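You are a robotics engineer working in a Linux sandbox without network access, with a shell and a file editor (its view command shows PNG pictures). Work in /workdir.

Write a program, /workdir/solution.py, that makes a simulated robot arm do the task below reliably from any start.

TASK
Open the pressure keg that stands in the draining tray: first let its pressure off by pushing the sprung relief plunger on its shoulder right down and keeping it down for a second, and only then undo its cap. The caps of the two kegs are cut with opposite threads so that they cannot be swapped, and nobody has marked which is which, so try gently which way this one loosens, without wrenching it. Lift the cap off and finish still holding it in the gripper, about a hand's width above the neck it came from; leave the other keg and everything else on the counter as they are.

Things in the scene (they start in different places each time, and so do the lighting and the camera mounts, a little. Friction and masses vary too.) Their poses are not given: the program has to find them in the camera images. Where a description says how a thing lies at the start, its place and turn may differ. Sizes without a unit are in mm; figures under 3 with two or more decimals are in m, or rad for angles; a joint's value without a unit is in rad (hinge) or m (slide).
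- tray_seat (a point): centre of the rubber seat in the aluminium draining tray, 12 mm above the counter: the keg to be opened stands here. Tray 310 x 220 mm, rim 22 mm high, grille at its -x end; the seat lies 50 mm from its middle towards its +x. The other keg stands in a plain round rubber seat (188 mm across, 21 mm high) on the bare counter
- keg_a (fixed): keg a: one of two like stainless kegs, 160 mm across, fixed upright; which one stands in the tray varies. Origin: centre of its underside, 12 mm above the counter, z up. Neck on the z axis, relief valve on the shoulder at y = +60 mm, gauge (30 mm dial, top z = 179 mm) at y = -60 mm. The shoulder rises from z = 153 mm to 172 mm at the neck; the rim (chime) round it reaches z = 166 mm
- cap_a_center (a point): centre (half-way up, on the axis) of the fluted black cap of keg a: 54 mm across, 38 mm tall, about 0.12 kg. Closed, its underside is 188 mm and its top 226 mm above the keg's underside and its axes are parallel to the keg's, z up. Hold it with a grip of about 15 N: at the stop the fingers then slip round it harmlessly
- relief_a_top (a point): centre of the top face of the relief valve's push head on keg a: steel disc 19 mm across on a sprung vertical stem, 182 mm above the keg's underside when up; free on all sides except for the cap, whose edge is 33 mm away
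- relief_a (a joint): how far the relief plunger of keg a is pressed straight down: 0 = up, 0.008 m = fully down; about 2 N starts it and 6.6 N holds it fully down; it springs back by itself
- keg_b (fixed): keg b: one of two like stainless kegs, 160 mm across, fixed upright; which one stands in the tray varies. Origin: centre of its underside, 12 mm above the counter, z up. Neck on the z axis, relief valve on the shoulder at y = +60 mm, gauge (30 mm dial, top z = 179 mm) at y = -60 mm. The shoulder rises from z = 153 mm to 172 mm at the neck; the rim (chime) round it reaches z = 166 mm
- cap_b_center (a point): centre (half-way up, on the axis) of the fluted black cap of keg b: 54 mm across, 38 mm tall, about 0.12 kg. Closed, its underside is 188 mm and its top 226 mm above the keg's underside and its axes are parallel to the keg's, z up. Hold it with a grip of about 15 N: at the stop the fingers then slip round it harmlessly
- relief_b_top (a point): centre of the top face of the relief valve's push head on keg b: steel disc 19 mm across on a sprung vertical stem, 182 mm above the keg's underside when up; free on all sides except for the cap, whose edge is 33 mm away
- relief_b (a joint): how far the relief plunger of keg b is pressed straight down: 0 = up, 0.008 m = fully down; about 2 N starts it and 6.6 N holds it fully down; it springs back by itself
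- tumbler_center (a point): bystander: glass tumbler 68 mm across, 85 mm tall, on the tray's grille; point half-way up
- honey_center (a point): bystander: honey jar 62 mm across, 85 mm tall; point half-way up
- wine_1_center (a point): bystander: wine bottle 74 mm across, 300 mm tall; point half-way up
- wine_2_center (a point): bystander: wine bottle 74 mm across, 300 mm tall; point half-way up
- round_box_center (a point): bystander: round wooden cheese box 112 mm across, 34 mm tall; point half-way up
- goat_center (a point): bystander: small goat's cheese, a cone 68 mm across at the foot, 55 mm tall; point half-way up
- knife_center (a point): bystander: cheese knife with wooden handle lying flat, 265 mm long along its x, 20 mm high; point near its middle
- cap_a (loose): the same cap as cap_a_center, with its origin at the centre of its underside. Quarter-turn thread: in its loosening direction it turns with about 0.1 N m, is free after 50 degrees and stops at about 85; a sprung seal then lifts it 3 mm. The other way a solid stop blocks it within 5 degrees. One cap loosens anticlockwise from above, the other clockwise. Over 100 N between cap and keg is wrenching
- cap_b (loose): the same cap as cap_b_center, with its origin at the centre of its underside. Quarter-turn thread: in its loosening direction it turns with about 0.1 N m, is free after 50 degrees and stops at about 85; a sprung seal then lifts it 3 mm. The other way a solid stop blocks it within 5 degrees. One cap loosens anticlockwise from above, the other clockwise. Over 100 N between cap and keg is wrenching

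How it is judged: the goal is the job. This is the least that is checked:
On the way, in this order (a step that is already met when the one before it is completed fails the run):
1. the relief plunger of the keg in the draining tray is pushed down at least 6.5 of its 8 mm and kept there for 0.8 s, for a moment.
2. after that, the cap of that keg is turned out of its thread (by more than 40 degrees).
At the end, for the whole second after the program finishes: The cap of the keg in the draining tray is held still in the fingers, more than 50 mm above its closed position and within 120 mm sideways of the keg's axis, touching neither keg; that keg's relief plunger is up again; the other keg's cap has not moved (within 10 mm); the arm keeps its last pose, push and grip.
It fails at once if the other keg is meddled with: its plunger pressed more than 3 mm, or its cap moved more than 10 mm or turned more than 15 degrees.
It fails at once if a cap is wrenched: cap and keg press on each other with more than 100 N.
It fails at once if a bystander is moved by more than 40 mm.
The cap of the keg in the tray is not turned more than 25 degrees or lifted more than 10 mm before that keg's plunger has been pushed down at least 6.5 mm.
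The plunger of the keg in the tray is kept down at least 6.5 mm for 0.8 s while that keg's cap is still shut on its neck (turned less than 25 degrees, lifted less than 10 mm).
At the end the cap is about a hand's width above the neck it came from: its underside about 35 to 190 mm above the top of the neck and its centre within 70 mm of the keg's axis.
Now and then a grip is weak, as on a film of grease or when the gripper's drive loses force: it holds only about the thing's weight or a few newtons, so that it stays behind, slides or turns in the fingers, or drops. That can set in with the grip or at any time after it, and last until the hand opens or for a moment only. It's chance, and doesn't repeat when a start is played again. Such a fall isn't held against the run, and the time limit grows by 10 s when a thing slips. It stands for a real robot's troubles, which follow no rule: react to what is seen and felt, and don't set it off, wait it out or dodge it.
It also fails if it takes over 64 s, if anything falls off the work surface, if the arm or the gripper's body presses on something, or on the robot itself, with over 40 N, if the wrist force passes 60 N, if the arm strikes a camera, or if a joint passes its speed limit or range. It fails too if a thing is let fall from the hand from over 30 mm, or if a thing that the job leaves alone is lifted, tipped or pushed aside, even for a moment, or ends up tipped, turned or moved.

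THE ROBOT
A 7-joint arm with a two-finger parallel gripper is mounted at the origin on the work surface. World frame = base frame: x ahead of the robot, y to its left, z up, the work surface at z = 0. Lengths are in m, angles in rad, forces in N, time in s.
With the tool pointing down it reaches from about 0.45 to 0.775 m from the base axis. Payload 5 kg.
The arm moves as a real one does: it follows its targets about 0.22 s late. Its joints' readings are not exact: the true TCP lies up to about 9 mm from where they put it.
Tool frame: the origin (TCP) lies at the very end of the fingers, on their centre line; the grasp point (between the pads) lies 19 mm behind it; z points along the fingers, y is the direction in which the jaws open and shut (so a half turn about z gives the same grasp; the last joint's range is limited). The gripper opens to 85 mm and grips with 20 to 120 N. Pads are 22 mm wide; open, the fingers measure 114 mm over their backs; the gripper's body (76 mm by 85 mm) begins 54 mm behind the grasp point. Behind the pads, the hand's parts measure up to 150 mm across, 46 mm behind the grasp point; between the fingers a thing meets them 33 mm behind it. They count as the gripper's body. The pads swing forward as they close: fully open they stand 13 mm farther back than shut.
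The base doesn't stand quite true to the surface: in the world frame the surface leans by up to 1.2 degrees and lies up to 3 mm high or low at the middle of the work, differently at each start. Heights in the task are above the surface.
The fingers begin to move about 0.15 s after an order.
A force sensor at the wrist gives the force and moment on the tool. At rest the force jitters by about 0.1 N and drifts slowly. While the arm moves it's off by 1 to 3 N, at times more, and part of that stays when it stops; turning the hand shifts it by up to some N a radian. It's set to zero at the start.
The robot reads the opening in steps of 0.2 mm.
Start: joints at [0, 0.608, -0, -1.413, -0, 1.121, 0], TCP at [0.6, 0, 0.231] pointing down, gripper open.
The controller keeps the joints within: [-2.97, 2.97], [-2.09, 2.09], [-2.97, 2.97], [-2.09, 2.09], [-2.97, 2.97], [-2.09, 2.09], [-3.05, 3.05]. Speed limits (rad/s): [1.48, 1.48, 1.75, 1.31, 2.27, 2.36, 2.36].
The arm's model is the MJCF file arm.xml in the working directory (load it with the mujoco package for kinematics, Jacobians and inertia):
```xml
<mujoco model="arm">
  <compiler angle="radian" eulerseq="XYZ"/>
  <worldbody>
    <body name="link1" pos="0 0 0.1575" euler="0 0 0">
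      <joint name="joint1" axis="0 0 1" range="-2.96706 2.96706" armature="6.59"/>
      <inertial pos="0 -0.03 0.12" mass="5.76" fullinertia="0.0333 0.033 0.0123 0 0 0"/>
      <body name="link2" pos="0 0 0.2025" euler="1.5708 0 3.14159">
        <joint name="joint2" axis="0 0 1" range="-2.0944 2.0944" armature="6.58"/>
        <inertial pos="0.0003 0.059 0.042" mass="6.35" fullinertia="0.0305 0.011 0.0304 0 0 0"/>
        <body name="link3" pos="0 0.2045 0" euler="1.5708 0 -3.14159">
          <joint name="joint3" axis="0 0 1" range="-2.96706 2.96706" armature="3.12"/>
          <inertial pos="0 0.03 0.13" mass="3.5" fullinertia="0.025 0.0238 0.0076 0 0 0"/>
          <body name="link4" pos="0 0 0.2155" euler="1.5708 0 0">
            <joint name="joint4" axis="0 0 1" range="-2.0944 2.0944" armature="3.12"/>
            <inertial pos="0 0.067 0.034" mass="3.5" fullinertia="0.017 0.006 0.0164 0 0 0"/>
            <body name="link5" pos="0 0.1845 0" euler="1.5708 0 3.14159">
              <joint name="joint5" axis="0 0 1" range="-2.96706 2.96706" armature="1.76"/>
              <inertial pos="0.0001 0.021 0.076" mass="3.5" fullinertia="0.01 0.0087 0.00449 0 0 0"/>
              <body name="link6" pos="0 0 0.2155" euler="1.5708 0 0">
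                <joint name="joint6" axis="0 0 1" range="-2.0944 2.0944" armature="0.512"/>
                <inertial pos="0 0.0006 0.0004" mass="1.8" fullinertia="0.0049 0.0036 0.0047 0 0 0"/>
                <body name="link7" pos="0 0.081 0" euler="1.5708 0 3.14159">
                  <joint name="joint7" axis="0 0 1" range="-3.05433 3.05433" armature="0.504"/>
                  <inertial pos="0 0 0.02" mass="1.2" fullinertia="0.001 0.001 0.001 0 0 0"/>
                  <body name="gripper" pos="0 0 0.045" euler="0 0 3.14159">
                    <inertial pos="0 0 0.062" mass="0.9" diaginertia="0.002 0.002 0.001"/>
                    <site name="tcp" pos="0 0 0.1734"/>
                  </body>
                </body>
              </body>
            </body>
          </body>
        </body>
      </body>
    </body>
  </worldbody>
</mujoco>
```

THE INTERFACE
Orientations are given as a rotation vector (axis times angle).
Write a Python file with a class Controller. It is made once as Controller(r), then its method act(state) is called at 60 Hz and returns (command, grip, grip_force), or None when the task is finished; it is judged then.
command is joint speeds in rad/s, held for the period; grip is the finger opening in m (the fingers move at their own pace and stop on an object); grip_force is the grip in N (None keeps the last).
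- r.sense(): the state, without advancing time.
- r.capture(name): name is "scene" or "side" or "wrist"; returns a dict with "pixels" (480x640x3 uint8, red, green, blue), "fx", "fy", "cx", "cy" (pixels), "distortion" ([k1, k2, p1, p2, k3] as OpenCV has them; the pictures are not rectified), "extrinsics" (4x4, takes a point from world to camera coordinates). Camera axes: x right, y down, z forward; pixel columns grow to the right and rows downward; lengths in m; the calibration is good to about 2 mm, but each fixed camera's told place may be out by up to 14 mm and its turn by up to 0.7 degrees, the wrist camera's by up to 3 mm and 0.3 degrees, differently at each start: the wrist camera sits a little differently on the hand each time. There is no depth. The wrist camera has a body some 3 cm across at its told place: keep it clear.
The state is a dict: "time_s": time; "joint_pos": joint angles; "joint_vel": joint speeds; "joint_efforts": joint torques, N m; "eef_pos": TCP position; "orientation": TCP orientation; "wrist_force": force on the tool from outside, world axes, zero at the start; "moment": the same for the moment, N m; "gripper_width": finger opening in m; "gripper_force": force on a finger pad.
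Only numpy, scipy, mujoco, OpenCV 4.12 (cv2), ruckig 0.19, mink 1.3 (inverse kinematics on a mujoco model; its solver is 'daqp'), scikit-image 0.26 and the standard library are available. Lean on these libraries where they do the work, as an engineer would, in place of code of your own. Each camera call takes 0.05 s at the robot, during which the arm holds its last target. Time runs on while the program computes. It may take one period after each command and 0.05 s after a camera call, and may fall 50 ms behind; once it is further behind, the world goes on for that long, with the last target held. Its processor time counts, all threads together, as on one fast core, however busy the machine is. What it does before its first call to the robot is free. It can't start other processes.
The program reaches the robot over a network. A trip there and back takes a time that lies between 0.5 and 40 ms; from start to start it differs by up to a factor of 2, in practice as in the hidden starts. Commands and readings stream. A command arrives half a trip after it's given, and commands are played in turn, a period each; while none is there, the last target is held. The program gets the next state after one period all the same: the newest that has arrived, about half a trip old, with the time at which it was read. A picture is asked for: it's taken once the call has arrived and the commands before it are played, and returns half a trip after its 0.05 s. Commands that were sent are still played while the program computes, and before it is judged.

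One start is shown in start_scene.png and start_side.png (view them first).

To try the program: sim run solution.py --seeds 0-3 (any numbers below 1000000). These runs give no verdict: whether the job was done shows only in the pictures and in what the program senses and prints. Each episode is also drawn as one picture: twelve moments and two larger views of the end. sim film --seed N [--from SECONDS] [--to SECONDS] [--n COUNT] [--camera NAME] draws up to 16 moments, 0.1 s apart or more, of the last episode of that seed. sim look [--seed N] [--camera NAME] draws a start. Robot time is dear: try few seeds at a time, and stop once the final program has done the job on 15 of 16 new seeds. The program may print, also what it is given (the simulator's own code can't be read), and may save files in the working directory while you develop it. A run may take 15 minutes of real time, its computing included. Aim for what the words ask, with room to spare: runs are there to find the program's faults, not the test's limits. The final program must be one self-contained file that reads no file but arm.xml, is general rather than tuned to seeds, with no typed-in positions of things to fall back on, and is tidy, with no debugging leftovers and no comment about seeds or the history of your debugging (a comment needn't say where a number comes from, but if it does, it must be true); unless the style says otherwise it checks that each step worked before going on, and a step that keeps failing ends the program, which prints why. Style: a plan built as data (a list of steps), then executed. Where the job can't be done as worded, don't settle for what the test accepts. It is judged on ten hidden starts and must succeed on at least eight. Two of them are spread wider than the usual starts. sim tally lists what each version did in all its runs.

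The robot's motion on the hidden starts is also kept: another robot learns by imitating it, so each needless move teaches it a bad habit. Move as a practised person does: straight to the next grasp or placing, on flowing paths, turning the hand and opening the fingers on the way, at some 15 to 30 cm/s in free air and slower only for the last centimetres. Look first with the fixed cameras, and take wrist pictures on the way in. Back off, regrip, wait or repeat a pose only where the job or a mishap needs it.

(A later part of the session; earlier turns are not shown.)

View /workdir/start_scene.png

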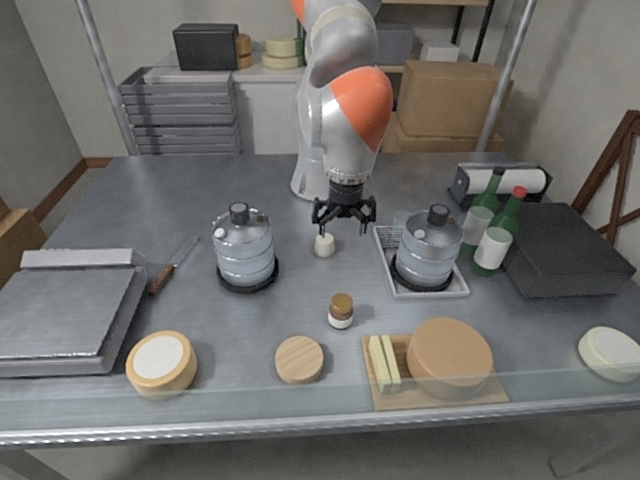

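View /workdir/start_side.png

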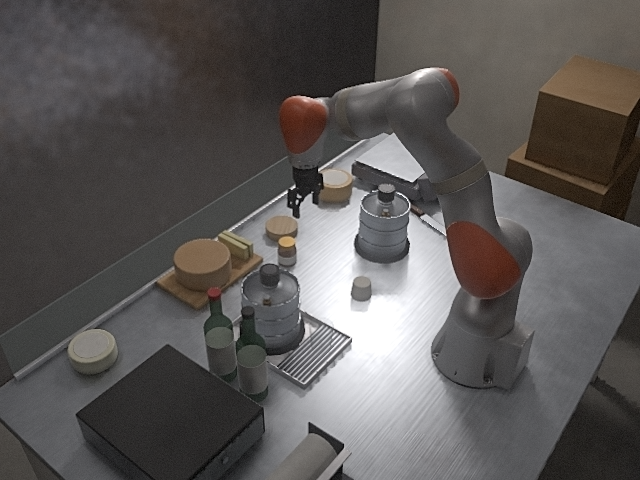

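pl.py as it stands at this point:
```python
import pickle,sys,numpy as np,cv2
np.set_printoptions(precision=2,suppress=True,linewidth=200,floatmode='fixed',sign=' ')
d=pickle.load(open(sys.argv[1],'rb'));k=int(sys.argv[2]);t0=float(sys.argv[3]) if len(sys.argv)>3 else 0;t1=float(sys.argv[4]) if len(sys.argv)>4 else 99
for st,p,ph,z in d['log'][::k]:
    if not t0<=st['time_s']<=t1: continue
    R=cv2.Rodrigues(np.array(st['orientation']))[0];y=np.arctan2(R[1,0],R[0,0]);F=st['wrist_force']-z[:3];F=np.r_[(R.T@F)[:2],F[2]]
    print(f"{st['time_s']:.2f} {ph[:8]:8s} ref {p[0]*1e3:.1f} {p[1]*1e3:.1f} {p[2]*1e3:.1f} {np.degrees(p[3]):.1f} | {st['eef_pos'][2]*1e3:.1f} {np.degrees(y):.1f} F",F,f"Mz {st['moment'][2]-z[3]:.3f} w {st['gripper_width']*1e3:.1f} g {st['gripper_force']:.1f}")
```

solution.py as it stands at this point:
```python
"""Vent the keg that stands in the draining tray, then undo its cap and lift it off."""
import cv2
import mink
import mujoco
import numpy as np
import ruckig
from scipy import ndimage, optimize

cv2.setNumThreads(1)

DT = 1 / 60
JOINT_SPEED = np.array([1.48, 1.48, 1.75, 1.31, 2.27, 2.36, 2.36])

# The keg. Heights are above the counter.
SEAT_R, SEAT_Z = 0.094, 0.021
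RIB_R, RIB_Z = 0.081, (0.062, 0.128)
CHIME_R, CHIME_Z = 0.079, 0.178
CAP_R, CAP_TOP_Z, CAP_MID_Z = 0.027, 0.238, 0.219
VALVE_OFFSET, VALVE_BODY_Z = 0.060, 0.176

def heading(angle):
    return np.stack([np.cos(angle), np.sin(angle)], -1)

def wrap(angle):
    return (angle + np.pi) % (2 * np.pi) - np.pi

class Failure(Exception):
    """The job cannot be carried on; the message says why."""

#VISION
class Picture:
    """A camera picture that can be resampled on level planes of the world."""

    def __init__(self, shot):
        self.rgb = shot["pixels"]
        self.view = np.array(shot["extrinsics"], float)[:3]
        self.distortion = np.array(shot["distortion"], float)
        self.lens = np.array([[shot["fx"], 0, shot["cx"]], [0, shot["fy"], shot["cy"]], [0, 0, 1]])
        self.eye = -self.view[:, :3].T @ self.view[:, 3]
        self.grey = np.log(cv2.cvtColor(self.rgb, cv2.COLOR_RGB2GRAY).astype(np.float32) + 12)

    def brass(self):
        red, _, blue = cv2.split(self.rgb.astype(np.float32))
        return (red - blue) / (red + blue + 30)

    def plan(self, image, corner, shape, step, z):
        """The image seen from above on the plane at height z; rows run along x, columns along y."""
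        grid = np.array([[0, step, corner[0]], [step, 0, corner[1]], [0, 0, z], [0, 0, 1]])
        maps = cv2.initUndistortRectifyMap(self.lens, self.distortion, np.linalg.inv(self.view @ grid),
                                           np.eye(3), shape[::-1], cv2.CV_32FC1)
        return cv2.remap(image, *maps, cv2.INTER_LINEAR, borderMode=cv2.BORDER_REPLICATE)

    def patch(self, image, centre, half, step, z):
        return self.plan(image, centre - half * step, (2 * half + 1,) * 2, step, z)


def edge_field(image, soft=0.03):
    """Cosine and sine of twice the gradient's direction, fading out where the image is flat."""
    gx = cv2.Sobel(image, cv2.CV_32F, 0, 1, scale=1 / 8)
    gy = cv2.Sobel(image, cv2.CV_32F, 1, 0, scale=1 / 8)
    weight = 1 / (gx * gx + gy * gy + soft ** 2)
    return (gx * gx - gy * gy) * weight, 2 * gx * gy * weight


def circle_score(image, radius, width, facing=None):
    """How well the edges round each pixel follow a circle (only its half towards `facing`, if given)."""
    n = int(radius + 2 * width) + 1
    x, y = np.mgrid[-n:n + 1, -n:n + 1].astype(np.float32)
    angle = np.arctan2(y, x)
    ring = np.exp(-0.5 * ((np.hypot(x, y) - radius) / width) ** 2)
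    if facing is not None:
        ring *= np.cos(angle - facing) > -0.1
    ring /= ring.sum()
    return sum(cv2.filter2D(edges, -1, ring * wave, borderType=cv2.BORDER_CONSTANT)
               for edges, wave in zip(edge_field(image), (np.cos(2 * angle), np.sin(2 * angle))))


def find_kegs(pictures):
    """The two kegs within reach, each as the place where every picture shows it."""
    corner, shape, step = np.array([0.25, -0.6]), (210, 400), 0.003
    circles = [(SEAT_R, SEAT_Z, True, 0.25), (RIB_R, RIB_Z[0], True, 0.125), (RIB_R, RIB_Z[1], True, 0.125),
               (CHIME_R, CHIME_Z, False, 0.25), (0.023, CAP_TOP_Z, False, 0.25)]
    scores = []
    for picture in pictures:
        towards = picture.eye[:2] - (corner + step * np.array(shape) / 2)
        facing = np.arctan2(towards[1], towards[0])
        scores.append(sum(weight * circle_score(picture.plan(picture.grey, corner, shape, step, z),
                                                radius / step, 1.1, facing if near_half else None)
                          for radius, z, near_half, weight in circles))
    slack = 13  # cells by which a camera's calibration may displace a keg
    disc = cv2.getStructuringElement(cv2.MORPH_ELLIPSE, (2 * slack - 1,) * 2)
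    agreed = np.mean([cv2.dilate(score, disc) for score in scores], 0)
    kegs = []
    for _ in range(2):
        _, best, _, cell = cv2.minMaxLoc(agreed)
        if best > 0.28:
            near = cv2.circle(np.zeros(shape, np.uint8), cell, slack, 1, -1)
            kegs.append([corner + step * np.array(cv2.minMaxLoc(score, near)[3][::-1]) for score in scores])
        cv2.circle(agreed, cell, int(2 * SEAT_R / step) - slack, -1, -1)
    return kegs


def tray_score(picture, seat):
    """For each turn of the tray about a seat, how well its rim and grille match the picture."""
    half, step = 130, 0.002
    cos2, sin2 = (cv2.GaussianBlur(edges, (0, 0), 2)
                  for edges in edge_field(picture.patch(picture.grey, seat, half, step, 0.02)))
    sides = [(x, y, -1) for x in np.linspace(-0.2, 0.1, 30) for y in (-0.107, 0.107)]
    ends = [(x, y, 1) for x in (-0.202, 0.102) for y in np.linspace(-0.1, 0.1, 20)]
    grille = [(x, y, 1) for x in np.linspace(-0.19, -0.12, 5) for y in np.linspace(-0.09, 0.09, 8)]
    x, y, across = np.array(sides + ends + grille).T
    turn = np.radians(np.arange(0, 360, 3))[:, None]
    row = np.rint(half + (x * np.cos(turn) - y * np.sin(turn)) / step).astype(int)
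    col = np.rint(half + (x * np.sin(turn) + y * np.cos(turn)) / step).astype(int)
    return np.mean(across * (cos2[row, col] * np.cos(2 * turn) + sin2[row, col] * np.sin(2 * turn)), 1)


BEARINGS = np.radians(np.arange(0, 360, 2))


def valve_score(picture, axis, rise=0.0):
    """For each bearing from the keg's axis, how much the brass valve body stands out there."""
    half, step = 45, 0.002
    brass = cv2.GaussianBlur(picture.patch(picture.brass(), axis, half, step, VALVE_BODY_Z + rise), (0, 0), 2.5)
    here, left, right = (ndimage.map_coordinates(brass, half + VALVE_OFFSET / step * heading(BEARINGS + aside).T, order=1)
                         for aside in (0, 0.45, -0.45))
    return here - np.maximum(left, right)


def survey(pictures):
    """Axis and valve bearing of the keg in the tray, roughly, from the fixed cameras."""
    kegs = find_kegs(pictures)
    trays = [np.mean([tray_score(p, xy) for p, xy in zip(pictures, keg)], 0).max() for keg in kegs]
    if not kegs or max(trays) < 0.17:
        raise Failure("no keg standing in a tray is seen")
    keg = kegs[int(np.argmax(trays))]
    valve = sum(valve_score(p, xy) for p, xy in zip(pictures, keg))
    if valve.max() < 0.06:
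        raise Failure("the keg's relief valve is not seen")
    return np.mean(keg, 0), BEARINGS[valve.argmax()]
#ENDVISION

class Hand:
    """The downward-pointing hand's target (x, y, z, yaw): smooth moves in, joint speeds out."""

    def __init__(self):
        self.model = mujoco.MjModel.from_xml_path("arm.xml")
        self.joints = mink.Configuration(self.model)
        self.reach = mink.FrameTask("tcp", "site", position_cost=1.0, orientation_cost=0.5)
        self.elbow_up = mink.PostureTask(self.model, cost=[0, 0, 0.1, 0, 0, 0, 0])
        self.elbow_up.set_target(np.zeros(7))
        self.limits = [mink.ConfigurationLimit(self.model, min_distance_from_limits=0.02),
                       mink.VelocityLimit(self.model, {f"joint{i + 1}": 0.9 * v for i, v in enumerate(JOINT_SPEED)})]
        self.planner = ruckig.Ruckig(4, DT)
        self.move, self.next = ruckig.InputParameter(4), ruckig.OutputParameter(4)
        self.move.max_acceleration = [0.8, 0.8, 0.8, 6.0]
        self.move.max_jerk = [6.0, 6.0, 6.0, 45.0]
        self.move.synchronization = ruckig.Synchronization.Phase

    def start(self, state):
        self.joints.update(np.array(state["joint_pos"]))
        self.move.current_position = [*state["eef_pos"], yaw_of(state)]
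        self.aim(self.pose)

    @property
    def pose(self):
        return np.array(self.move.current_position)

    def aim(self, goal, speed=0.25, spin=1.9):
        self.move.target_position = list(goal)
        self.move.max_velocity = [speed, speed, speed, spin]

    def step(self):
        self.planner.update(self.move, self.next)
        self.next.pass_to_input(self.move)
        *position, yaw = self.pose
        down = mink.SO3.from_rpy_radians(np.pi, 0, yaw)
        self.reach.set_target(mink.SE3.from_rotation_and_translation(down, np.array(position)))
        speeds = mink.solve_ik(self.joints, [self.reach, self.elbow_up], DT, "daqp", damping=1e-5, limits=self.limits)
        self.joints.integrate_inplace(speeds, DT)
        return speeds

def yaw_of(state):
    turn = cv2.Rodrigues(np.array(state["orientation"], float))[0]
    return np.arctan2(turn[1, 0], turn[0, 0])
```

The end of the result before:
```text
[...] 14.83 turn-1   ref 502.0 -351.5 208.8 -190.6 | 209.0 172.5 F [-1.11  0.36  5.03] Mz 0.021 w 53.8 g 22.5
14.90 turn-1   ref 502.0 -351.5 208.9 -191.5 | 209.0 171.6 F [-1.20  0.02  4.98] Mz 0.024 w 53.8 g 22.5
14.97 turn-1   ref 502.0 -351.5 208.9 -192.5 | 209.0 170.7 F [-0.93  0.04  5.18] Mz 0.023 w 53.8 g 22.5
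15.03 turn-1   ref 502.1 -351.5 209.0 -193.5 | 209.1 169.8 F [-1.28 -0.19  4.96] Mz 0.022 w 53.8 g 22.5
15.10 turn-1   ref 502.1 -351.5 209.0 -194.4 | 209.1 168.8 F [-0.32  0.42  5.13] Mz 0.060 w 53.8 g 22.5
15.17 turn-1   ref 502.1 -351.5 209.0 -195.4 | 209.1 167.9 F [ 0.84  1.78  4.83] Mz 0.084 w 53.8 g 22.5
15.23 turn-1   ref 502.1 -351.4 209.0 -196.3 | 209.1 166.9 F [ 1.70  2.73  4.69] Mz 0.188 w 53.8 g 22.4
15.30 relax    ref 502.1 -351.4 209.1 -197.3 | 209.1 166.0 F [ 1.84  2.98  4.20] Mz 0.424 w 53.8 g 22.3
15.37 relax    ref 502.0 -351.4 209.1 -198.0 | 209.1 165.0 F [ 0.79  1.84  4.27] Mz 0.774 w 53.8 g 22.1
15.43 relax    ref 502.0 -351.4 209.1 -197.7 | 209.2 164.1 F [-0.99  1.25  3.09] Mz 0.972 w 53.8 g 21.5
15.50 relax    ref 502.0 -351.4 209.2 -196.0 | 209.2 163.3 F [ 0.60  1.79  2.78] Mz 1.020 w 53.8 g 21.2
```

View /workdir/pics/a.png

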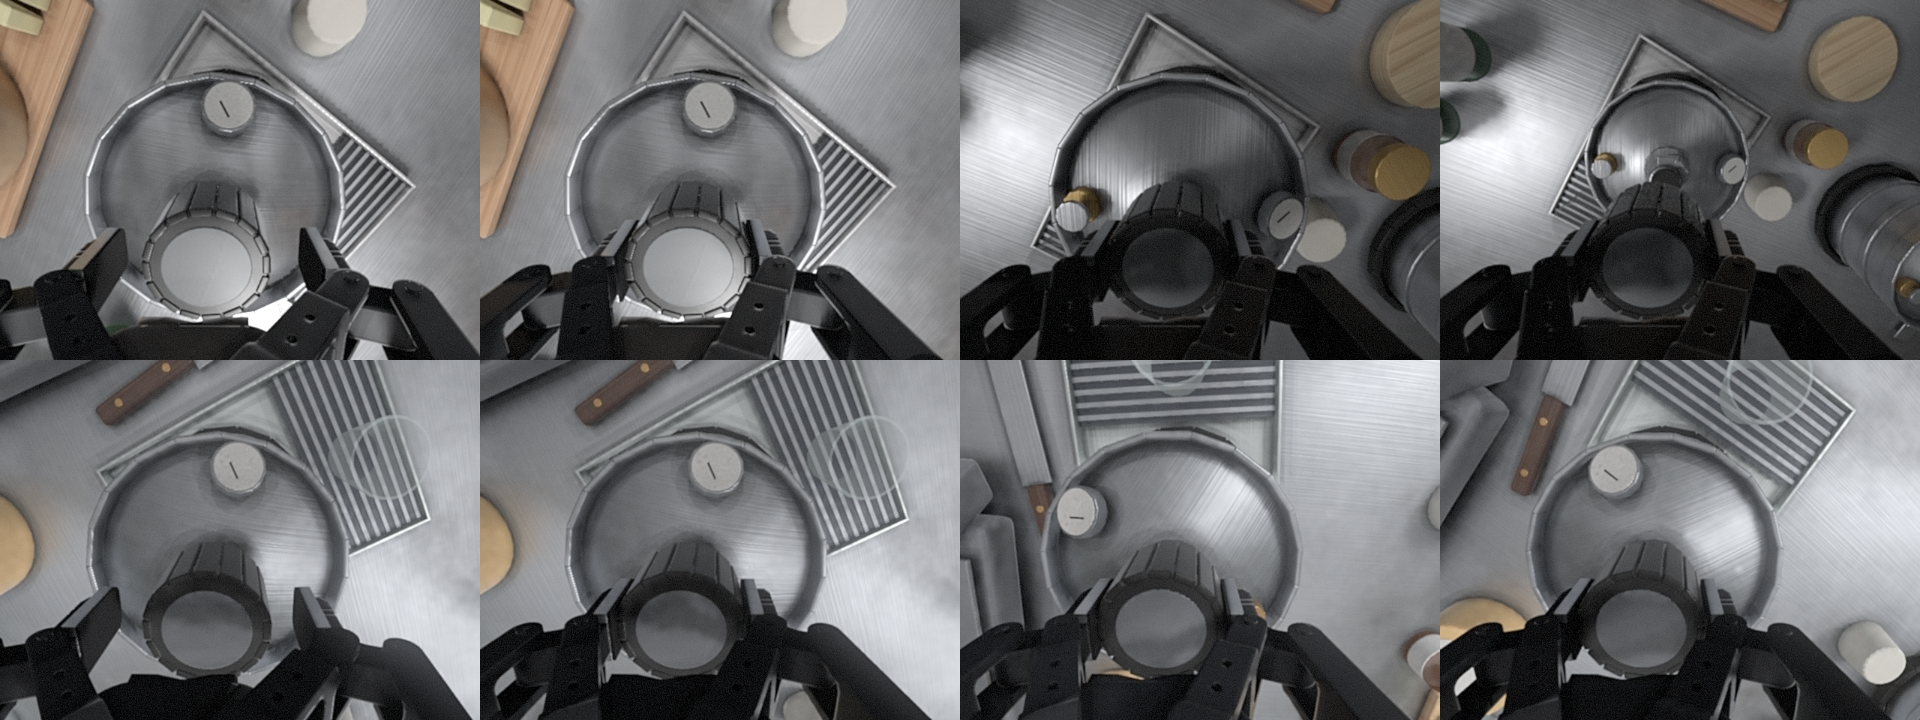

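```bash
cd /workdir; python pl.py data/e_90822065.pkl 3 3.9 5.6 | cut -c1-140; cat > t4.py <<'E'
from base import *
import pickle
np.set_printoptions(precision=4,suppress=True,linewidth=200)
d=pickle.load(open('data/seed0.pkl','rb'));st=d['state']
T=np.eye(4);T[:3,:3]=cv2.Rodrigues(np.array(st['orientation']))[0];T[:3,3]=st['eef_pos']
M=d['wrist']['extrinsics']@T; print(np.linalg.inv(M))
ims=[]
for k in (0,1):
  row=[]
  for i in range(6):
    sh=dict(pickle.load(open(f'data/hov{i}.pkl','rb'))['shots'][k])
    # frame: X=tool z, Y=tool y, Z=tool x
    sh['extrinsics']=M@np.array([[0,0,1,0],[0,1,0,0],[1,0,0,0],[0,0,0,1.]])
    p=Picture(sh);im=p.plan(p.rgb,(-.06,-.02),(400,200),.0002,.011)[...,::-1].copy()
    im=(255*(im/255.)**.6).astype('u1')
    im[300,::4]=(0,0,255);im[::4,100]=(0,0,255);row.append(im)
  ims.append(np.hstack(row))
cv2.imwrite('pics/a.png',np.vstack(ims))
E
python t4.py
```

View /workdir/pics/a.png

```text
3.90 press    ref 533.4 -300.2 203.7 -120.0 | 205.5 -120.0 F [-0.16  0.43  0.56] Mz -0.000 w 0.0 g 0.0
3.95 press    ref 533.4 -300.2 203.3 -120.0 | 205.1 -120.0 F [ 0.02  0.28  0.15] Mz -0.008 w 0.0 g 0.0
4.00 press    ref 533.4 -300.2 202.9 -120.0 | 204.7 -120.0 F [-0.27  0.26  0.49] Mz -0.005 w 0.0 g 0.0
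4.05 press    ref 533.4 -300.2 202.5 -120.0 | 204.3 -120.0 F [-0.45  0.30  0.69] Mz -0.006 w 0.0 g 0.0
4.10 press    ref 533.4 -300.2 202.1 -120.0 | 203.9 -120.0 F [-0.23  0.31  0.39] Mz -0.008 w 0.0 g 0.0
4.15 press    ref 533.4 -300.2 201.7 -120.0 | 203.5 -120.0 F [-0.22 -0.11  0.71] Mz -0.002 w 0.0 g 0.0
4.20 press    ref 533.4 -300.2 201.3 -120.0 | 203.1 -120.0 F [-0.05  0.03  0.62] Mz -0.007 w 0.0 g 0.0
4.25 press    ref 533.4 -300.2 200.9 -120.0 | 202.7 -120.0 F [ 0.05 -0.10  0.40] Mz 0.000 w 0.0 g 0.0
4.30 press    ref 533.4 -300.2 200.5 -120.0 | 202.3 -120.0 F [-0.35  0.03  0.62] Mz -0.002 w 0.0 g 0.0
4.35 press    ref 533.4 -300.2 200.1 -120.0 | 201.9 -120.0 F [-0.24  0.10  0.92] Mz -0.010 w 0.0 g 0.0
4.40 press    ref 533.4 -300.2 199.7 -120.0 | 201.5 -120.0 F [-0.20  0.29  0.95] Mz 0.000 w 0.0 g 0.0
4.45 press    ref 533.4 -300.2 199.3 -120.0 | 201.1 -120.0 F [-0.04  0.20  0.77] Mz 0.000 w 0.0 g 0.0
4.50 press    ref 533.4 -300.2 198.9 -120.0 | 200.7 -120.0 F [-0.36  0.12  0.99] Mz 0.004 w 0.0 g 0.0
4.55 press    ref 533.4 -300.2 198.5 -120.0 | 200.3 -120.0 F [-0.38 -0.24  0.80] Mz 0.005 w 0.0 g 0.0
4.60 press    ref 533.4 -300.2 198.1 -120.0 | 199.9 -120.0 F [-0.19  0.13  2.54] Mz -0.009 w 0.0 g 0.9
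4.65 press    ref 533.4 -300.2 197.7 -120.0 | 199.6 -120.0 F [ 0.07  0.14  2.82] Mz -0.007 w 0.0 g 1.0
4.70 press    ref 533.4 -300.2 197.3 -120.0 | 199.2 -120.0 F [ 0.15  0.35  2.58] Mz -0.007 w 0.0 g 1.1
4.75 press    ref 533.4 -300.2 196.9 -120.0 | 198.8 -120.0 F [-0.29  0.61  3.21] Mz -0.008 w 0.0 g 1.2
4.80 press    ref 533.4 -300.2 196.5 -120.0 | 198.4 -120.0 F [-0.20  0.74  3.55] Mz -0.014 w 0.0 g 1.3
4.85 press    ref 533.4 -300.2 196.1 -120.0 | 198.0 -120.0 F [-0.28  0.63  3.69] Mz -0.000 w 0.0 g 1.4
4.90 press    ref 533.4 -300.2 195.7 -120.0 | 197.6 -120.0 F [ 0.04  0.93  3.98] Mz 0.002 w 0.0 g 1.5
4.95 press    ref 533.4 -300.2 195.3 -120.0 | 197.2 -120.0 F [ 0.40  0.95  4.02] Mz -0.009 w 0.0 g 1.7
5.00 press    ref 533.4 -300.2 194.9 -120.0 | 196.8 -120.0 F [ 0.43  1.04  4.48] Mz -0.008 w 0.0 g 1.8
5.05 press    ref 533.4 -300.2 194.5 -120.0 | 196.4 -120.0 F [ 0.27  1.30  4.51] Mz -0.005 w 0.0 g 1.9
5.10 press    ref 533.4 -300.2 194.1 -120.0 | 196.0 -120.0 F [-0.09  1.29  4.59] Mz -0.002 w 0.0 g 2.0
5.15 press    ref 533.4 -300.2 193.7 -120.0 | 195.6 -120.0 F [ 0.15  1.14  5.28] Mz -0.011 w 0.0 g 2.1
5.20 press    ref 533.4 -300.2 193.3 -120.0 | 195.2 -120.0 F [ 0.10  1.44  5.32] Mz -0.003 w 0.0 g 2.2
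5.25 press    ref 533.4 -300.2 192.9 -120.0 | 194.8 -120.0 F [-0.00  1.57  5.05] Mz -0.004 w 0.0 g 2.4
5.30 press    ref 533.4 -300.2 192.5 -120.0 | 194.5 -120.0 F [ 0.36  1.42  5.80] Mz -0.004 w 0.0 g 2.5
5.35 press    ref 533.4 -300.2 192.1 -120.0 | 194.1 -120.0 F [ 0.48  1.48  5.92] Mz -0.009 w 0.0 g 2.6
5.40 press    ref 533.4 -300.2 191.7 -120.0 | 193.7 -120.0 F [ 0.51  1.60  5.99] Mz -0.016 w 0.0 g 2.7
5.45 press    ref 533.4 -300.2 191.3 -120.0 | 193.3 -120.0 F [ 0.36  1.58  6.28] Mz -0.010 w 0.0 g 2.8
5.50 press    ref 533.4 -300.2 190.9 -120.0 | 192.9 -120.0 F [ 0.57  1.66  6.64] Mz -0.012 w 0.0 g 2.9
5.55 press    ref 533.4 -300.2 190.5 -120.0 | 192.5 -120.0 F [ 0.29  1.57  7.07] Mz -0.011 w 0.0 g 3.1
5.60 press    ref 533.4 -300.2 190.1 -120.0 | 192.1 -120.0 F [ 0.23  2.10  7.39] Mz 0.001 w 0.0 g 3.5
[[-0.0008 -0.9609 -0.277   0.0706]
 [ 1.     -0.0004 -0.0014  0.0142]
 [ 0.0012 -0.277   0.9609 -0.1422]
 [ 0.      0.      0.      1.    ]]
```

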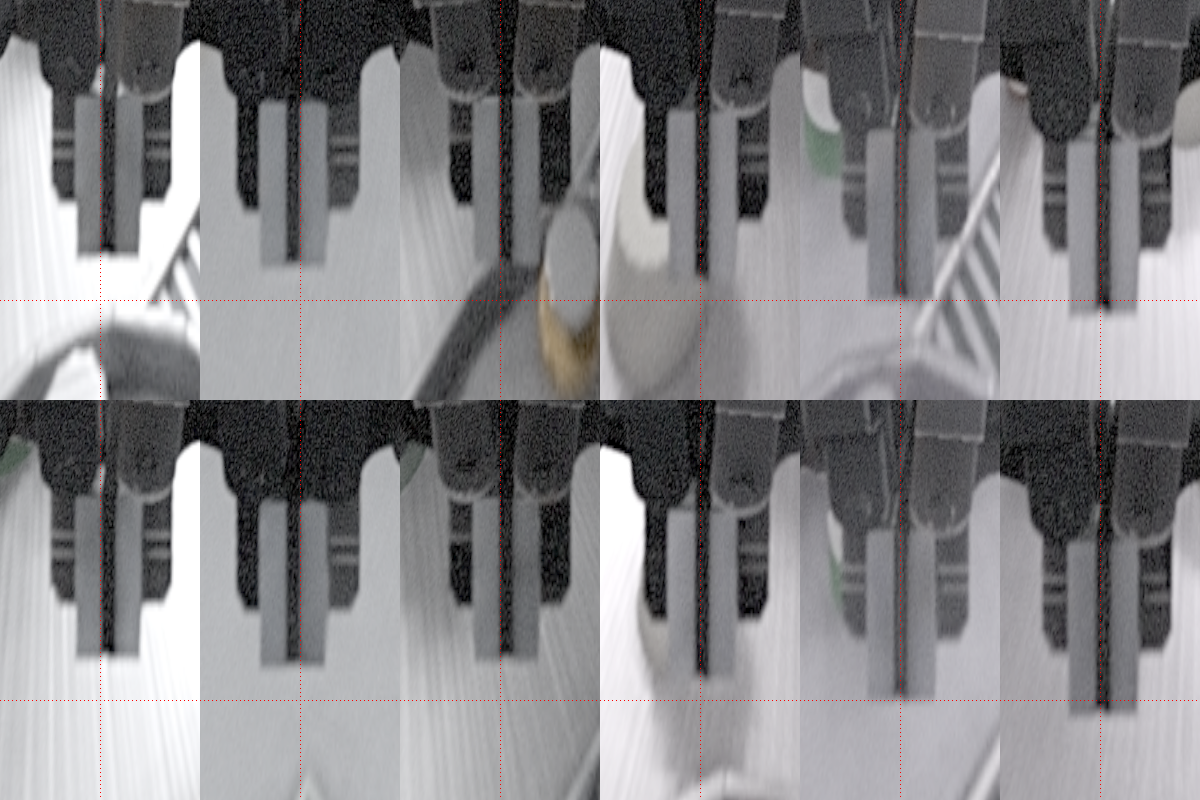

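```bash
cd /workdir; python - <<'E'
b=open('base.py').read()
vision=b[b.index('#VISION')+8:b.index('#ENDVISION')]
open('vision_part.txt','w').write(vision)
E
cat > head.txt <<'E'
"""Vent the keg that stands in the draining tray, then undo its cap and lift it off.

The fixed cameras tell which keg is in the tray and where its relief valve points; the wrist
camera places the valve and the cap exactly; the wrist's force sensor guides pressing and turning.
PLAN, at the end of the file, lists the steps and what is done when one of them goes wrong.
"""
from collections import Counter, deque
from dataclasses import dataclass

import cv2
import mink
import mujoco
import numpy as np
import ruckig
from scipy import ndimage, optimize

cv2.setNumThreads(1)

DT = 1 / 60
JOINT_SPEED = np.array([1.48, 1.48, 1.75, 1.31, 2.27, 2.36, 2.36])
OPEN, SHUT, GRIP_FORCE = 0.085, 0.0, 20.0
PAD_HALF_WIDTH = 0.011

# The keg; heights are above the counter.
SEAT_R, SEAT_Z = 0.094, 0.021
RIB_R, RIB_Z = 0.081, (0.062, 0.128)
CHIME_R, CHIME_Z = 0.079, 0.178
CAP_R, CAP_INSET_R, CAP_TOP_Z = 0.027, 0.0195, 0.238
VALVE_OFFSET, VALVE_BODY_Z = 0.060, 0.176
PLUNGER_R, PLUNGER_Z, PLUNGER_STROKE = 0.0095, 0.194, 0.008

# Heights of the TCP above the counter.
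HOVER_Z, GRIP_Z, LIFT_Z = 0.295, 0.202, 0.312

PRESS_FORCE = 11.0  # keeps the plunger on its bottom stop
STOP_TORQUE = 0.28  # more than a loosening cap resists with
SEAL_PUSH = 2.5  # upward force that shows the cap has left its thread
THREAD_PULL = 12.0  # downward force that shows it has not
COMPLIANCE = 1.1e-4  # m/s by which the hand gives way per newton
FREE_TURN, FULL_TURN = np.radians(66), np.radians(76)
GRIP_TWIST = np.radians(95)  # the last joint grips within this, to have a full turn left either way
PRESS_SKEW = np.radians(20)  # shut fingers clear the cap with the jaws this far off its tangent


class Mishap(Exception):
    """A step has not worked; the message says why."""


def heading(angle):
    return np.stack([np.cos(angle), np.sin(angle)], -1)


def wrap(angle):
    return (angle + np.pi) % (2 * np.pi) - np.pi


def azimuth(vector):
    return np.arctan2(vector[1], vector[0])


def tool_frame(state):
    frame = np.eye(4)
    frame[:3, :3] = cv2.Rodrigues(np.array(state["orientation"], float))[0]
    frame[:3, 3] = state["eef_pos"]
    return frame


# ---------------------------------------------------------------------------------------- seeing

E
cat > tail.txt <<'E'


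def find_disc(picture, guess, reach, z, radii, step):
    """Centre and score of the concentric circles at height z that lie within `reach` of a guess."""
    half = int((reach + max(radii)) / step) + 5
    image = picture.patch(picture.grey, guess, half, step, z)
    score = np.mean([circle_score(image, radius / step, 1.2) for radius in radii], 0)
    near = cv2.circle(np.zeros(score.shape, np.uint8), (half, half), int(reach / step), 1, -1)
    _, best, _, (col, row) = cv2.minMaxLoc(score, near)
    peak = np.maximum(score[row - 2:row + 3, col - 2:col + 3] - 0.7 * best, 1e-9)
    return guess + step * (np.array([row, col]) - 2 + ndimage.center_of_mass(peak) - half), best


def find_cap(picture, guess, reach, z):
    centre, score = find_disc(picture, guess, reach, z, (CAP_INSET_R, CAP_R), 0.001)
    if score < 0.33:
        raise Mishap("the wrist camera does not see the cap on the keg")
    return centre


def find_cap_and_plunger(picture, axis, bearing):
    """Cap centre, plunger centre and the keg's height error, from a wrist picture taken above them."""
    cap = find_cap(picture, axis, 0.05, CAP_TOP_Z)
    plunger, score = find_disc(picture, cap + VALVE_OFFSET * heading(bearing), 0.022, PLUNGER_Z, (PLUNGER_R,), 0.0005)

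    def raised(rise):
        return [xy + (picture.eye[:2] - xy) * rise / (picture.eye[2] - z)
                for xy, z in ((cap, CAP_TOP_Z), (plunger, PLUNGER_Z))]

    rise = optimize.newton(lambda rise: np.linalg.norm(np.subtract(*raised(rise))) - VALVE_OFFSET, 0.0, disp=False)
    if score < 0.35 or abs(rise) > 0.025:
        raise Mishap("the wrist camera does not see the plunger beside the cap")
    return *raised(rise), rise


def fingertip_error(shot, mount):
    """How far off (tool x, y) the wrist camera shows things, going by where it shows the shut pads."""
    step, corner = 0.0002, np.array([-0.060, -0.016])
    pad_side = np.array([[0, 0, 1, 0], [0, 1, 0, 0], [1, 0, 0, 0], [0, 0, 0, 1]])
    picture = Picture({**shot, "extrinsics": mount @ pad_side})
    image = picture.plan(picture.grey, corner, (260, 160), step, PAD_HALF_WIDTH)
    # Where the pads begin: two grey strips with a black seam between them, amid black fingers.
    along, across = np.mgrid[-25:61, -42:43] * step
    pads = ((along > 0) & (abs(across) > 0.0012) & (abs(across) < 0.0064)).astype(np.float32)
    _, score, _, (col, row) = cv2.minMaxLoc(cv2.matchTemplate(image, pads, cv2.TM_CCOEFF_NORMED))
    if score < 0.5:
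        return np.zeros(2)
    z, y = corner + step * np.array([row + 25, col + 42])
    slant = (picture.eye[2] - PAD_HALF_WIDTH) / (z - picture.eye[0])
    return np.array([slant * (z + 0.036), y])


# ---------------------------------------------------------------------------------------- moving

class Hand:
    """The target (x, y, z, yaw) of the downward-pointing hand: smooth moves in, joint speeds out."""

    def __init__(self):
        model = mujoco.MjModel.from_xml_path("arm.xml")
        self.joints = mink.Configuration(model)
        self.reach = mink.FrameTask("tcp", "site", position_cost=1.0, orientation_cost=0.5)
        self.elbow_up = mink.PostureTask(model, cost=[0, 0, 0.1, 0, 0, 0, 0])
        self.elbow_up.set_target(np.zeros(7))
        self.limits = [mink.ConfigurationLimit(model, min_distance_from_limits=0.03),
                       mink.VelocityLimit(model, {f"joint{i + 1}": 0.85 * v for i, v in enumerate(JOINT_SPEED)})]
        self.planner = ruckig.Ruckig(4, DT)
        self.move, self.next = ruckig.InputParameter(4), ruckig.OutputParameter(4)
        self.move.max_acceleration = [0.8, 0.8, 0.8, 6.0]
        self.move.max_jerk = [6.0, 6.0, 6.0, 60.0]

    def start(self, state):
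        self.joints.update(np.array(state["joint_pos"]))
        self.move.current_position = [*state["eef_pos"], azimuth(tool_frame(state)[:, 0])]
        self.move.target_position = self.move.current_position
        self.aim()

    @property
    def pose(self):
        return np.array(self.move.current_position)

    @property
    def goal(self):
        return np.array(self.move.target_position)

    def aim(self, xy=None, z=None, yaw=None, speed=0.25, spin=1.7, together=True):
        """Head for a new goal from the present motion; what is not given stays as it was."""
        goal = self.goal
        for part, value in ((slice(2), xy), (2, z), (3, yaw)):
            if value is not None:
                goal[part] = value
        self.move.target_position = list(goal)
        self.move.max_velocity = [speed, speed, speed, spin]
        self.move.synchronization = ruckig.Synchronization.Phase if together else ruckig.Synchronization.No

    def shift(self, offset):
        """Displace the whole move, present pose and goal alike."""
        self.move.current_position = list(self.pose + [*offset, 0])
        self.move.target_position = list(self.goal + [*offset, 0])

    def step(self):
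        self.planner.update(self.move, self.next)
        self.next.pass_to_input(self.move)
        *position, yaw = self.pose
        down = mink.SO3.from_rpy_radians(np.pi, 0, yaw)
        self.reach.set_target(mink.SE3.from_rotation_and_translation(down, np.array(position)))
        speeds = mink.solve_ik(self.joints, [self.reach, self.elbow_up], DT, "daqp", damping=1e-5, limits=self.limits)
        self.joints.integrate_inplace(speeds, DT)
        return speeds


def yaw_within(wanted, place, twist):
    """The yaw nearest to `wanted` at which the last joint stays within `twist`, the hand being at `place`."""
    straight = azimuth(place)
    return straight + np.clip(wrap(wanted - straight), -twist, twist)


# ---------------------------------------------------------------------------------------- the job

class Controller:
    """Runs PLAN. Each step is a generator that yields once per control period."""

    def __init__(self, robot):
        self.robot = robot
        self.hand = Hand()
        self.opening = OPEN
        self.loads, self.no_load = deque(maxlen=30), np.zeros(4)
        self.way = 1  # the way the cap is thought to loosen: 1 is anticlockwise from above
        self.job = self.execute()

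    def act(self, state):
        self.state = state
        self.loads.append([*state["wrist_force"], state["moment"][2]])
        try:
            next(self.job)
        except StopIteration:
            return None
        return self.hand.step(), self.opening, GRIP_FORCE

    def execute(self):
        self.hand.start(self.state)
        queue, mishaps = deque(PLAN), Counter()
        while queue:
            self.step = step = queue.popleft()
            try:
                yield from step.action(self)
            except Mishap as mishap:
                mishaps[step.name] += 1
                if mishaps[step.name] >= step.tries:
                    print(f"Giving up on '{step.name}': {mishap}.")
                    return
                print(f"'{step.name}': {mishap}; trying again.")
                queue.extendleft(reversed([*step.recovery, step]))
        print("The keg is vented and its cap is held above the neck.")

    # Sensing and waiting.

    @property
    def tcp(self):
        return np.array(self.state["eef_pos"])

    @property
    def yaw(self):
        target = self.hand.pose[3]
        return target + wrap(azimuth(tool_frame(self.state)[:, 0]) - target)

    @property
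    def width(self):
        return self.state["gripper_width"]

    def load(self, periods=2):
        """Force (x, y, z) and moment about the vertical on the hand, averaged over the last periods."""
        return np.mean(list(self.loads)[-periods:], 0) - self.no_load

    def tare(self):
        self.no_load = self.no_load + self.load(6)

    def off_goal(self):
        return np.linalg.norm(self.tcp - self.hand.goal[:3])

    def give_way(self, wanted=(0, 0, 0), axes=(1, 1, 1)):
        self.hand.shift(np.clip(COMPLIANCE * (self.load()[:3] - wanted), -0.005, 0.005) * axes * DT)

    def until(self, done, meanwhile=None, timeout=6.0):
        deadline = self.state["time_s"] + timeout
        while not done():
            if self.state["time_s"] > deadline:
                raise Mishap("the hand did not get where it was sent")
            if meanwhile:
                meanwhile()
            yield

    def during(self, seconds, meanwhile=None):
        end = self.state["time_s"] + seconds
        yield from self.until(lambda: self.state["time_s"] >= end, meanwhile)

    # The steps.

    def find_keg(self):
        self.axis, self.bearing = survey([Picture(self.robot.capture(name)) for name in ("scene", "side")])
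        self.mount = np.array(self.robot.capture("wrist")["extrinsics"]) @ tool_frame(self.state)
        self.plunger, self.rise = self.axis + VALVE_OFFSET * heading(self.bearing), 0.0
        yield

    def approach_plunger(self):
        """Arc over the caps, shutting the fingers and turning the camera towards the keg's axis."""
        inward = yaw_within(self.bearing + np.pi, self.plunger, np.pi)
        yaw = np.clip(yaw_within(inward, self.plunger, GRIP_TWIST), inward - PRESS_SKEW, inward + PRESS_SKEW)
        self.opening = SHUT
        self.hand.aim(z=HOVER_Z)
        yield from self.until(lambda: self.hand.pose[2] > CAP_TOP_Z + 0.005)
        self.hand.aim(self.plunger, HOVER_Z, yaw)
        yield from self.until(lambda: np.linalg.norm(self.hand.pose[:2] - self.plunger) < 0.01)
        self.hand.aim(z=HOVER_Z - 0.035, speed=0.15, together=False)
        yield from self.until(lambda: np.linalg.norm(self.tcp[:2] - self.plunger) < 0.012)
        picture = Picture(self.robot.capture("wrist"))
        self.axis, self.plunger, self.rise = find_cap_and_plunger(picture, self.axis, self.bearing)
        self.bearing = azimuth(self.plunger - self.axis)

    def press_plunger(self):
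        """Feel for the plunger's head, push it through its stroke and lean on the bottom stop."""
        top = PLUNGER_Z + self.rise
        self.hand.aim(self.plunger, top + 0.008)
        yield from self.until(lambda: self.hand.pose[2] < top + 0.009)
        self.hand.aim(z=top - 0.012, speed=0.016, together=False)
        yield from self.until(lambda: self.tcp[2] < top + 0.008)
        self.tare()
        yield from self.until(lambda: self.state["gripper_force"] > 0.5 or self.load()[2] > 3.5, timeout=2.5)
        touched = self.tcp[2]
        self.hand.aim(z=touched - PLUNGER_STROKE + 0.0003, speed=0.016)
        yield from self.until(lambda: self.off_goal() < 0.001 or self.load()[2] > PRESS_FORCE)
        yield from self.until(lambda: self.load()[2] > PRESS_FORCE - 2,
                              lambda: self.hand.shift([0, 0, -0.0012 * DT]), timeout=3.0)
        if touched - self.tcp[2] < 0.005:
            raise Mishap("what the fingers met did not give way like the plunger")
        self.rise = self.tcp[2] + PLUNGER_STROKE - PLUNGER_Z

    def hold_plunger(self):
        """Keep the plunger down for a second, and use the wait for a close look at the cap."""
        def lean():
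            if self.load(6)[2] < 6.0:
                raise Mishap("the plunger did not stay pressed")
            self.give_way((0, 0, PRESS_FORCE), (0, 0, 1))

        yield from self.during(0.6, lean)
        shot = self.robot.capture("wrist")
        self.camera_error = fingertip_error(shot, self.mount)
        self.aim_at_cap(shot)
        yield from self.during(0.5, lean)

    def aim_at_cap(self, shot):
        seen = find_cap(Picture(shot), self.axis, 0.012, CAP_TOP_Z + self.rise)
        self.axis = seen - tool_frame(self.state)[:2, :2] @ self.camera_error

    def move_round_cap(self):
        """Let the plunger up, open the fingers and slide them in on either side of the cap."""
        self.hand.aim(z=GRIP_Z + self.rise)
        yield from self.until(lambda: self.tcp[2] > PLUNGER_Z + self.rise - 0.006)
        self.opening = OPEN
        yield from self.until(lambda: self.width > 0.02)
        self.hand.aim(self.axis, speed=0.18)
        yield from self.until(lambda: np.linalg.norm(self.hand.pose[:2] - self.axis) < 0.018)
        self.hand.aim(yaw=yaw_within(self.hand.goal[3], self.axis, GRIP_TWIST), speed=0.18, together=False)

    def grip_cap(self):
        """Shut the fingers on the cap and let the hand settle on its axis."""
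        yield from self.until(lambda: self.off_goal() < 0.005 and abs(self.yaw - self.hand.goal[3]) < 0.1)
        self.opening = SHUT
        yield from self.until(lambda: self.width < 2 * CAP_R + 0.012)
        self.tare()
        yield from self.during(0.2, self.give_way)
        yield from self.until(lambda: np.linalg.norm(self.load(4)[:3]) < 5.0, self.give_way)
        if abs(self.width - 2 * CAP_R) > 0.004:
            raise Mishap("the fingers have not shut on the cap")

    def turn(self, start):
        """Turn the cap the present way, creeping past where its stop would be; False if that blocks it."""
        def turned():
            return self.way * (self.yaw - start)

        freed = False
        while turned() < (FREE_TURN if freed else FULL_TURN) - 0.05:
            if -self.way * self.load()[3] > STOP_TORQUE:
                return False
            freed = freed or (turned() > np.radians(30) and self.load(6)[2] > SEAL_PUSH)
            led = self.way * (self.hand.pose[3] - start)
            spin = 0.6 if led < -0.02 else 0.14 if turned() < np.radians(6.5) else 0.9
            self.hand.aim(yaw=start + self.way * (FREE_TURN if freed else FULL_TURN), spin=spin)
            self.give_way(axes=(1, 1, 0.5))
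            yield
        if not freed:
            raise Mishap("the cap has not come free, so the fingers have slipped round it")
        return True

    def undo_cap(self):
        start = self.hand.goal[3]
        for _ in range(2):
            if (yield from self.turn(start)):
                return
            self.way = -self.way
        raise Mishap("the cap is blocked both ways")

    def lift_cap(self):
        def watch():
            if self.load()[2] < -THREAD_PULL:
                raise Mishap("the cap is still caught in its thread")
            if self.width < 2 * CAP_R - 0.006:
                raise Mishap("the cap has slipped out of the fingers")

        self.hand.aim(z=LIFT_Z + self.rise, speed=0.07, together=False)
        yield from self.until(lambda: self.hand.pose[2] > GRIP_Z + self.rise + 0.02, watch)
        self.hand.aim(speed=0.2)
        yield from self.until(lambda: self.off_goal() < 0.001, watch)

    def regrip(self):
        self.opening = OPEN
        self.hand.aim(z=self.tcp[2], yaw=self.yaw)
        yield from self.until(lambda: self.width > 0.075)
        self.hand.aim(self.axis, GRIP_Z + self.rise, yaw_within(self.bearing + np.pi, self.axis, GRIP_TWIST))


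@dataclass(frozen=True)
class Step:
    name: str
    action: callable
    recovery: tuple = ()  # steps to go through after a mishap, before this one is tried again
    tries: int = 3


FIND = Step("find the keg in the tray", Controller.find_keg)
APPROACH = Step("come over the plunger", Controller.approach_plunger)
PRESS = Step("press the plunger", Controller.press_plunger, (APPROACH,))
HOLD = Step("keep the plunger down", Controller.hold_plunger, (APPROACH, PRESS))
REACH = Step("move round the cap", Controller.move_round_cap)
REGRIP = Step("let go", Controller.regrip)
GRIP = Step("grip the cap", Controller.grip_cap, (REGRIP,))
UNDO = Step("undo the cap", Controller.undo_cap, (REGRIP, GRIP))
LIFT = Step("lift the cap", Controller.lift_cap, (REGRIP, GRIP), tries=2)

PLAN = [FIND, APPROACH, PRESS, HOLD, REACH, GRIP, UNDO, LIFT]
E
sed -i 's/Failure/Mishap/' vision_part.txt
cat head.txt vision_part.txt tail.txt > solution.py
cat > logwrap.txt <<'E'

import pickle
_C=Controller
class _R:
    def __init__(s,r,c): s.r=r; s.c=c
    def capture(s,n):
        x=s.r.capture(n); s.c.shots.append((n,x,s.c.state,s.c.step.name)); return x
    def sense(s): return s.r.sense()
class Controller(_C):
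    def __init__(s,r):
        s.shots=[];s.log=[];s.last=None;super().__init__(_R(r,s))
    def fault(s,out): return out
    def act(s,st):
        out=super().act(st)
        s.log.append((st,s.hand.pose,s.step.name,s.no_load))
        if s.step is not s.last:
            s.last=s.step; s.marks=getattr(s,'marks','')+f" {s.step.name.split()[0]}@{st['time_s']:.1f}"
        if out is None:
            for n in('wrist','scene','side'): s.robot.capture(n)
            n=int(s.shots[0][1]['pixels'].sum()); print('ID',n,s.marks)
            pickle.dump(dict(shots=s.shots,log=s.log,v={k:getattr(s,k,None) for k in('axis','rise','plunger','bearing','camera_error','mount','way')}),open(f'data/r_{n}.pkl','wb'))
            return None
        return s.fault(out)
E
cat > go.sh <<'E'
#!/bin/bash
# go.sh seeds [extra]
cat solution.py logwrap.txt $2 > dev.py
sim run dev.py --seeds $1 > out.txt; grep -v -e drawn out.txt | sed 's/(forces smoothed.*limit)//'; grep drawn out.txt | tail -1
python - <<'P'
import re,os
s=None
for l in open('out.txt'):
    m=re.match(r'seed (\d+):',l)
    if m: s=m[1]
    m=re.search(r'ID (\d+)',l)
    if m: os.replace(f'data/r_{m[1]}.pkl',f'data/run{s}.pkl')
P
E
chmod +x go.sh; ./go.sh 0-3
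```

```text
seed 0: ran (13.3 s, 0.06 s of it while the program computed)
  peaks : {'wrist_N': 13.32, 'joint_speed': 0.75}
  printed:
    The keg is vented and its cap is held above the neck.
    ID 91567599  find@0.0 come@0.2 press@1.7 keep@4.7 move@5.8 grip@6.8 undo@7.9 lift@10.4
seed 1: ran (14.64 s, 0.05 s of it while the program computed)
  peaks : {'wrist_N': 13.5, 'joint_speed': 0.53}
  printed:
    The keg is vented and its cap is held above the neck.
    ID 90822065  find@0.0 come@0.2 press@2.1 keep@4.8 move@5.9 grip@6.9 undo@7.9 lift@11.8
seed 2: ran (14.42 s, 0.06 s of it while the program computed)
  peaks : {'wrist_N': 13.85, 'joint_speed': 0.69}
  printed:
    The keg is vented and its cap is held above the neck.
    ID 96283249  find@0.0 come@0.2 press@1.7 keep@4.4 move@5.5 grip@6.5 undo@7.7 lift@11.5
seed 3: ran (13.35 s, 0.06 s of it while the program computed)
  peaks : {'wrist_N': 13.69, 'joint_speed': 0.66}
  printed:
    The keg is vented and its cap is held above the neck.
    ID 102089317  find@0.0 come@0.2 press@1.9 keep@4.8 move@5.9 grip@6.9 undo@8.0 lift@10.5
4 run
seed 3 drawn, picture: /workdir/pics/film_28_3.png
```

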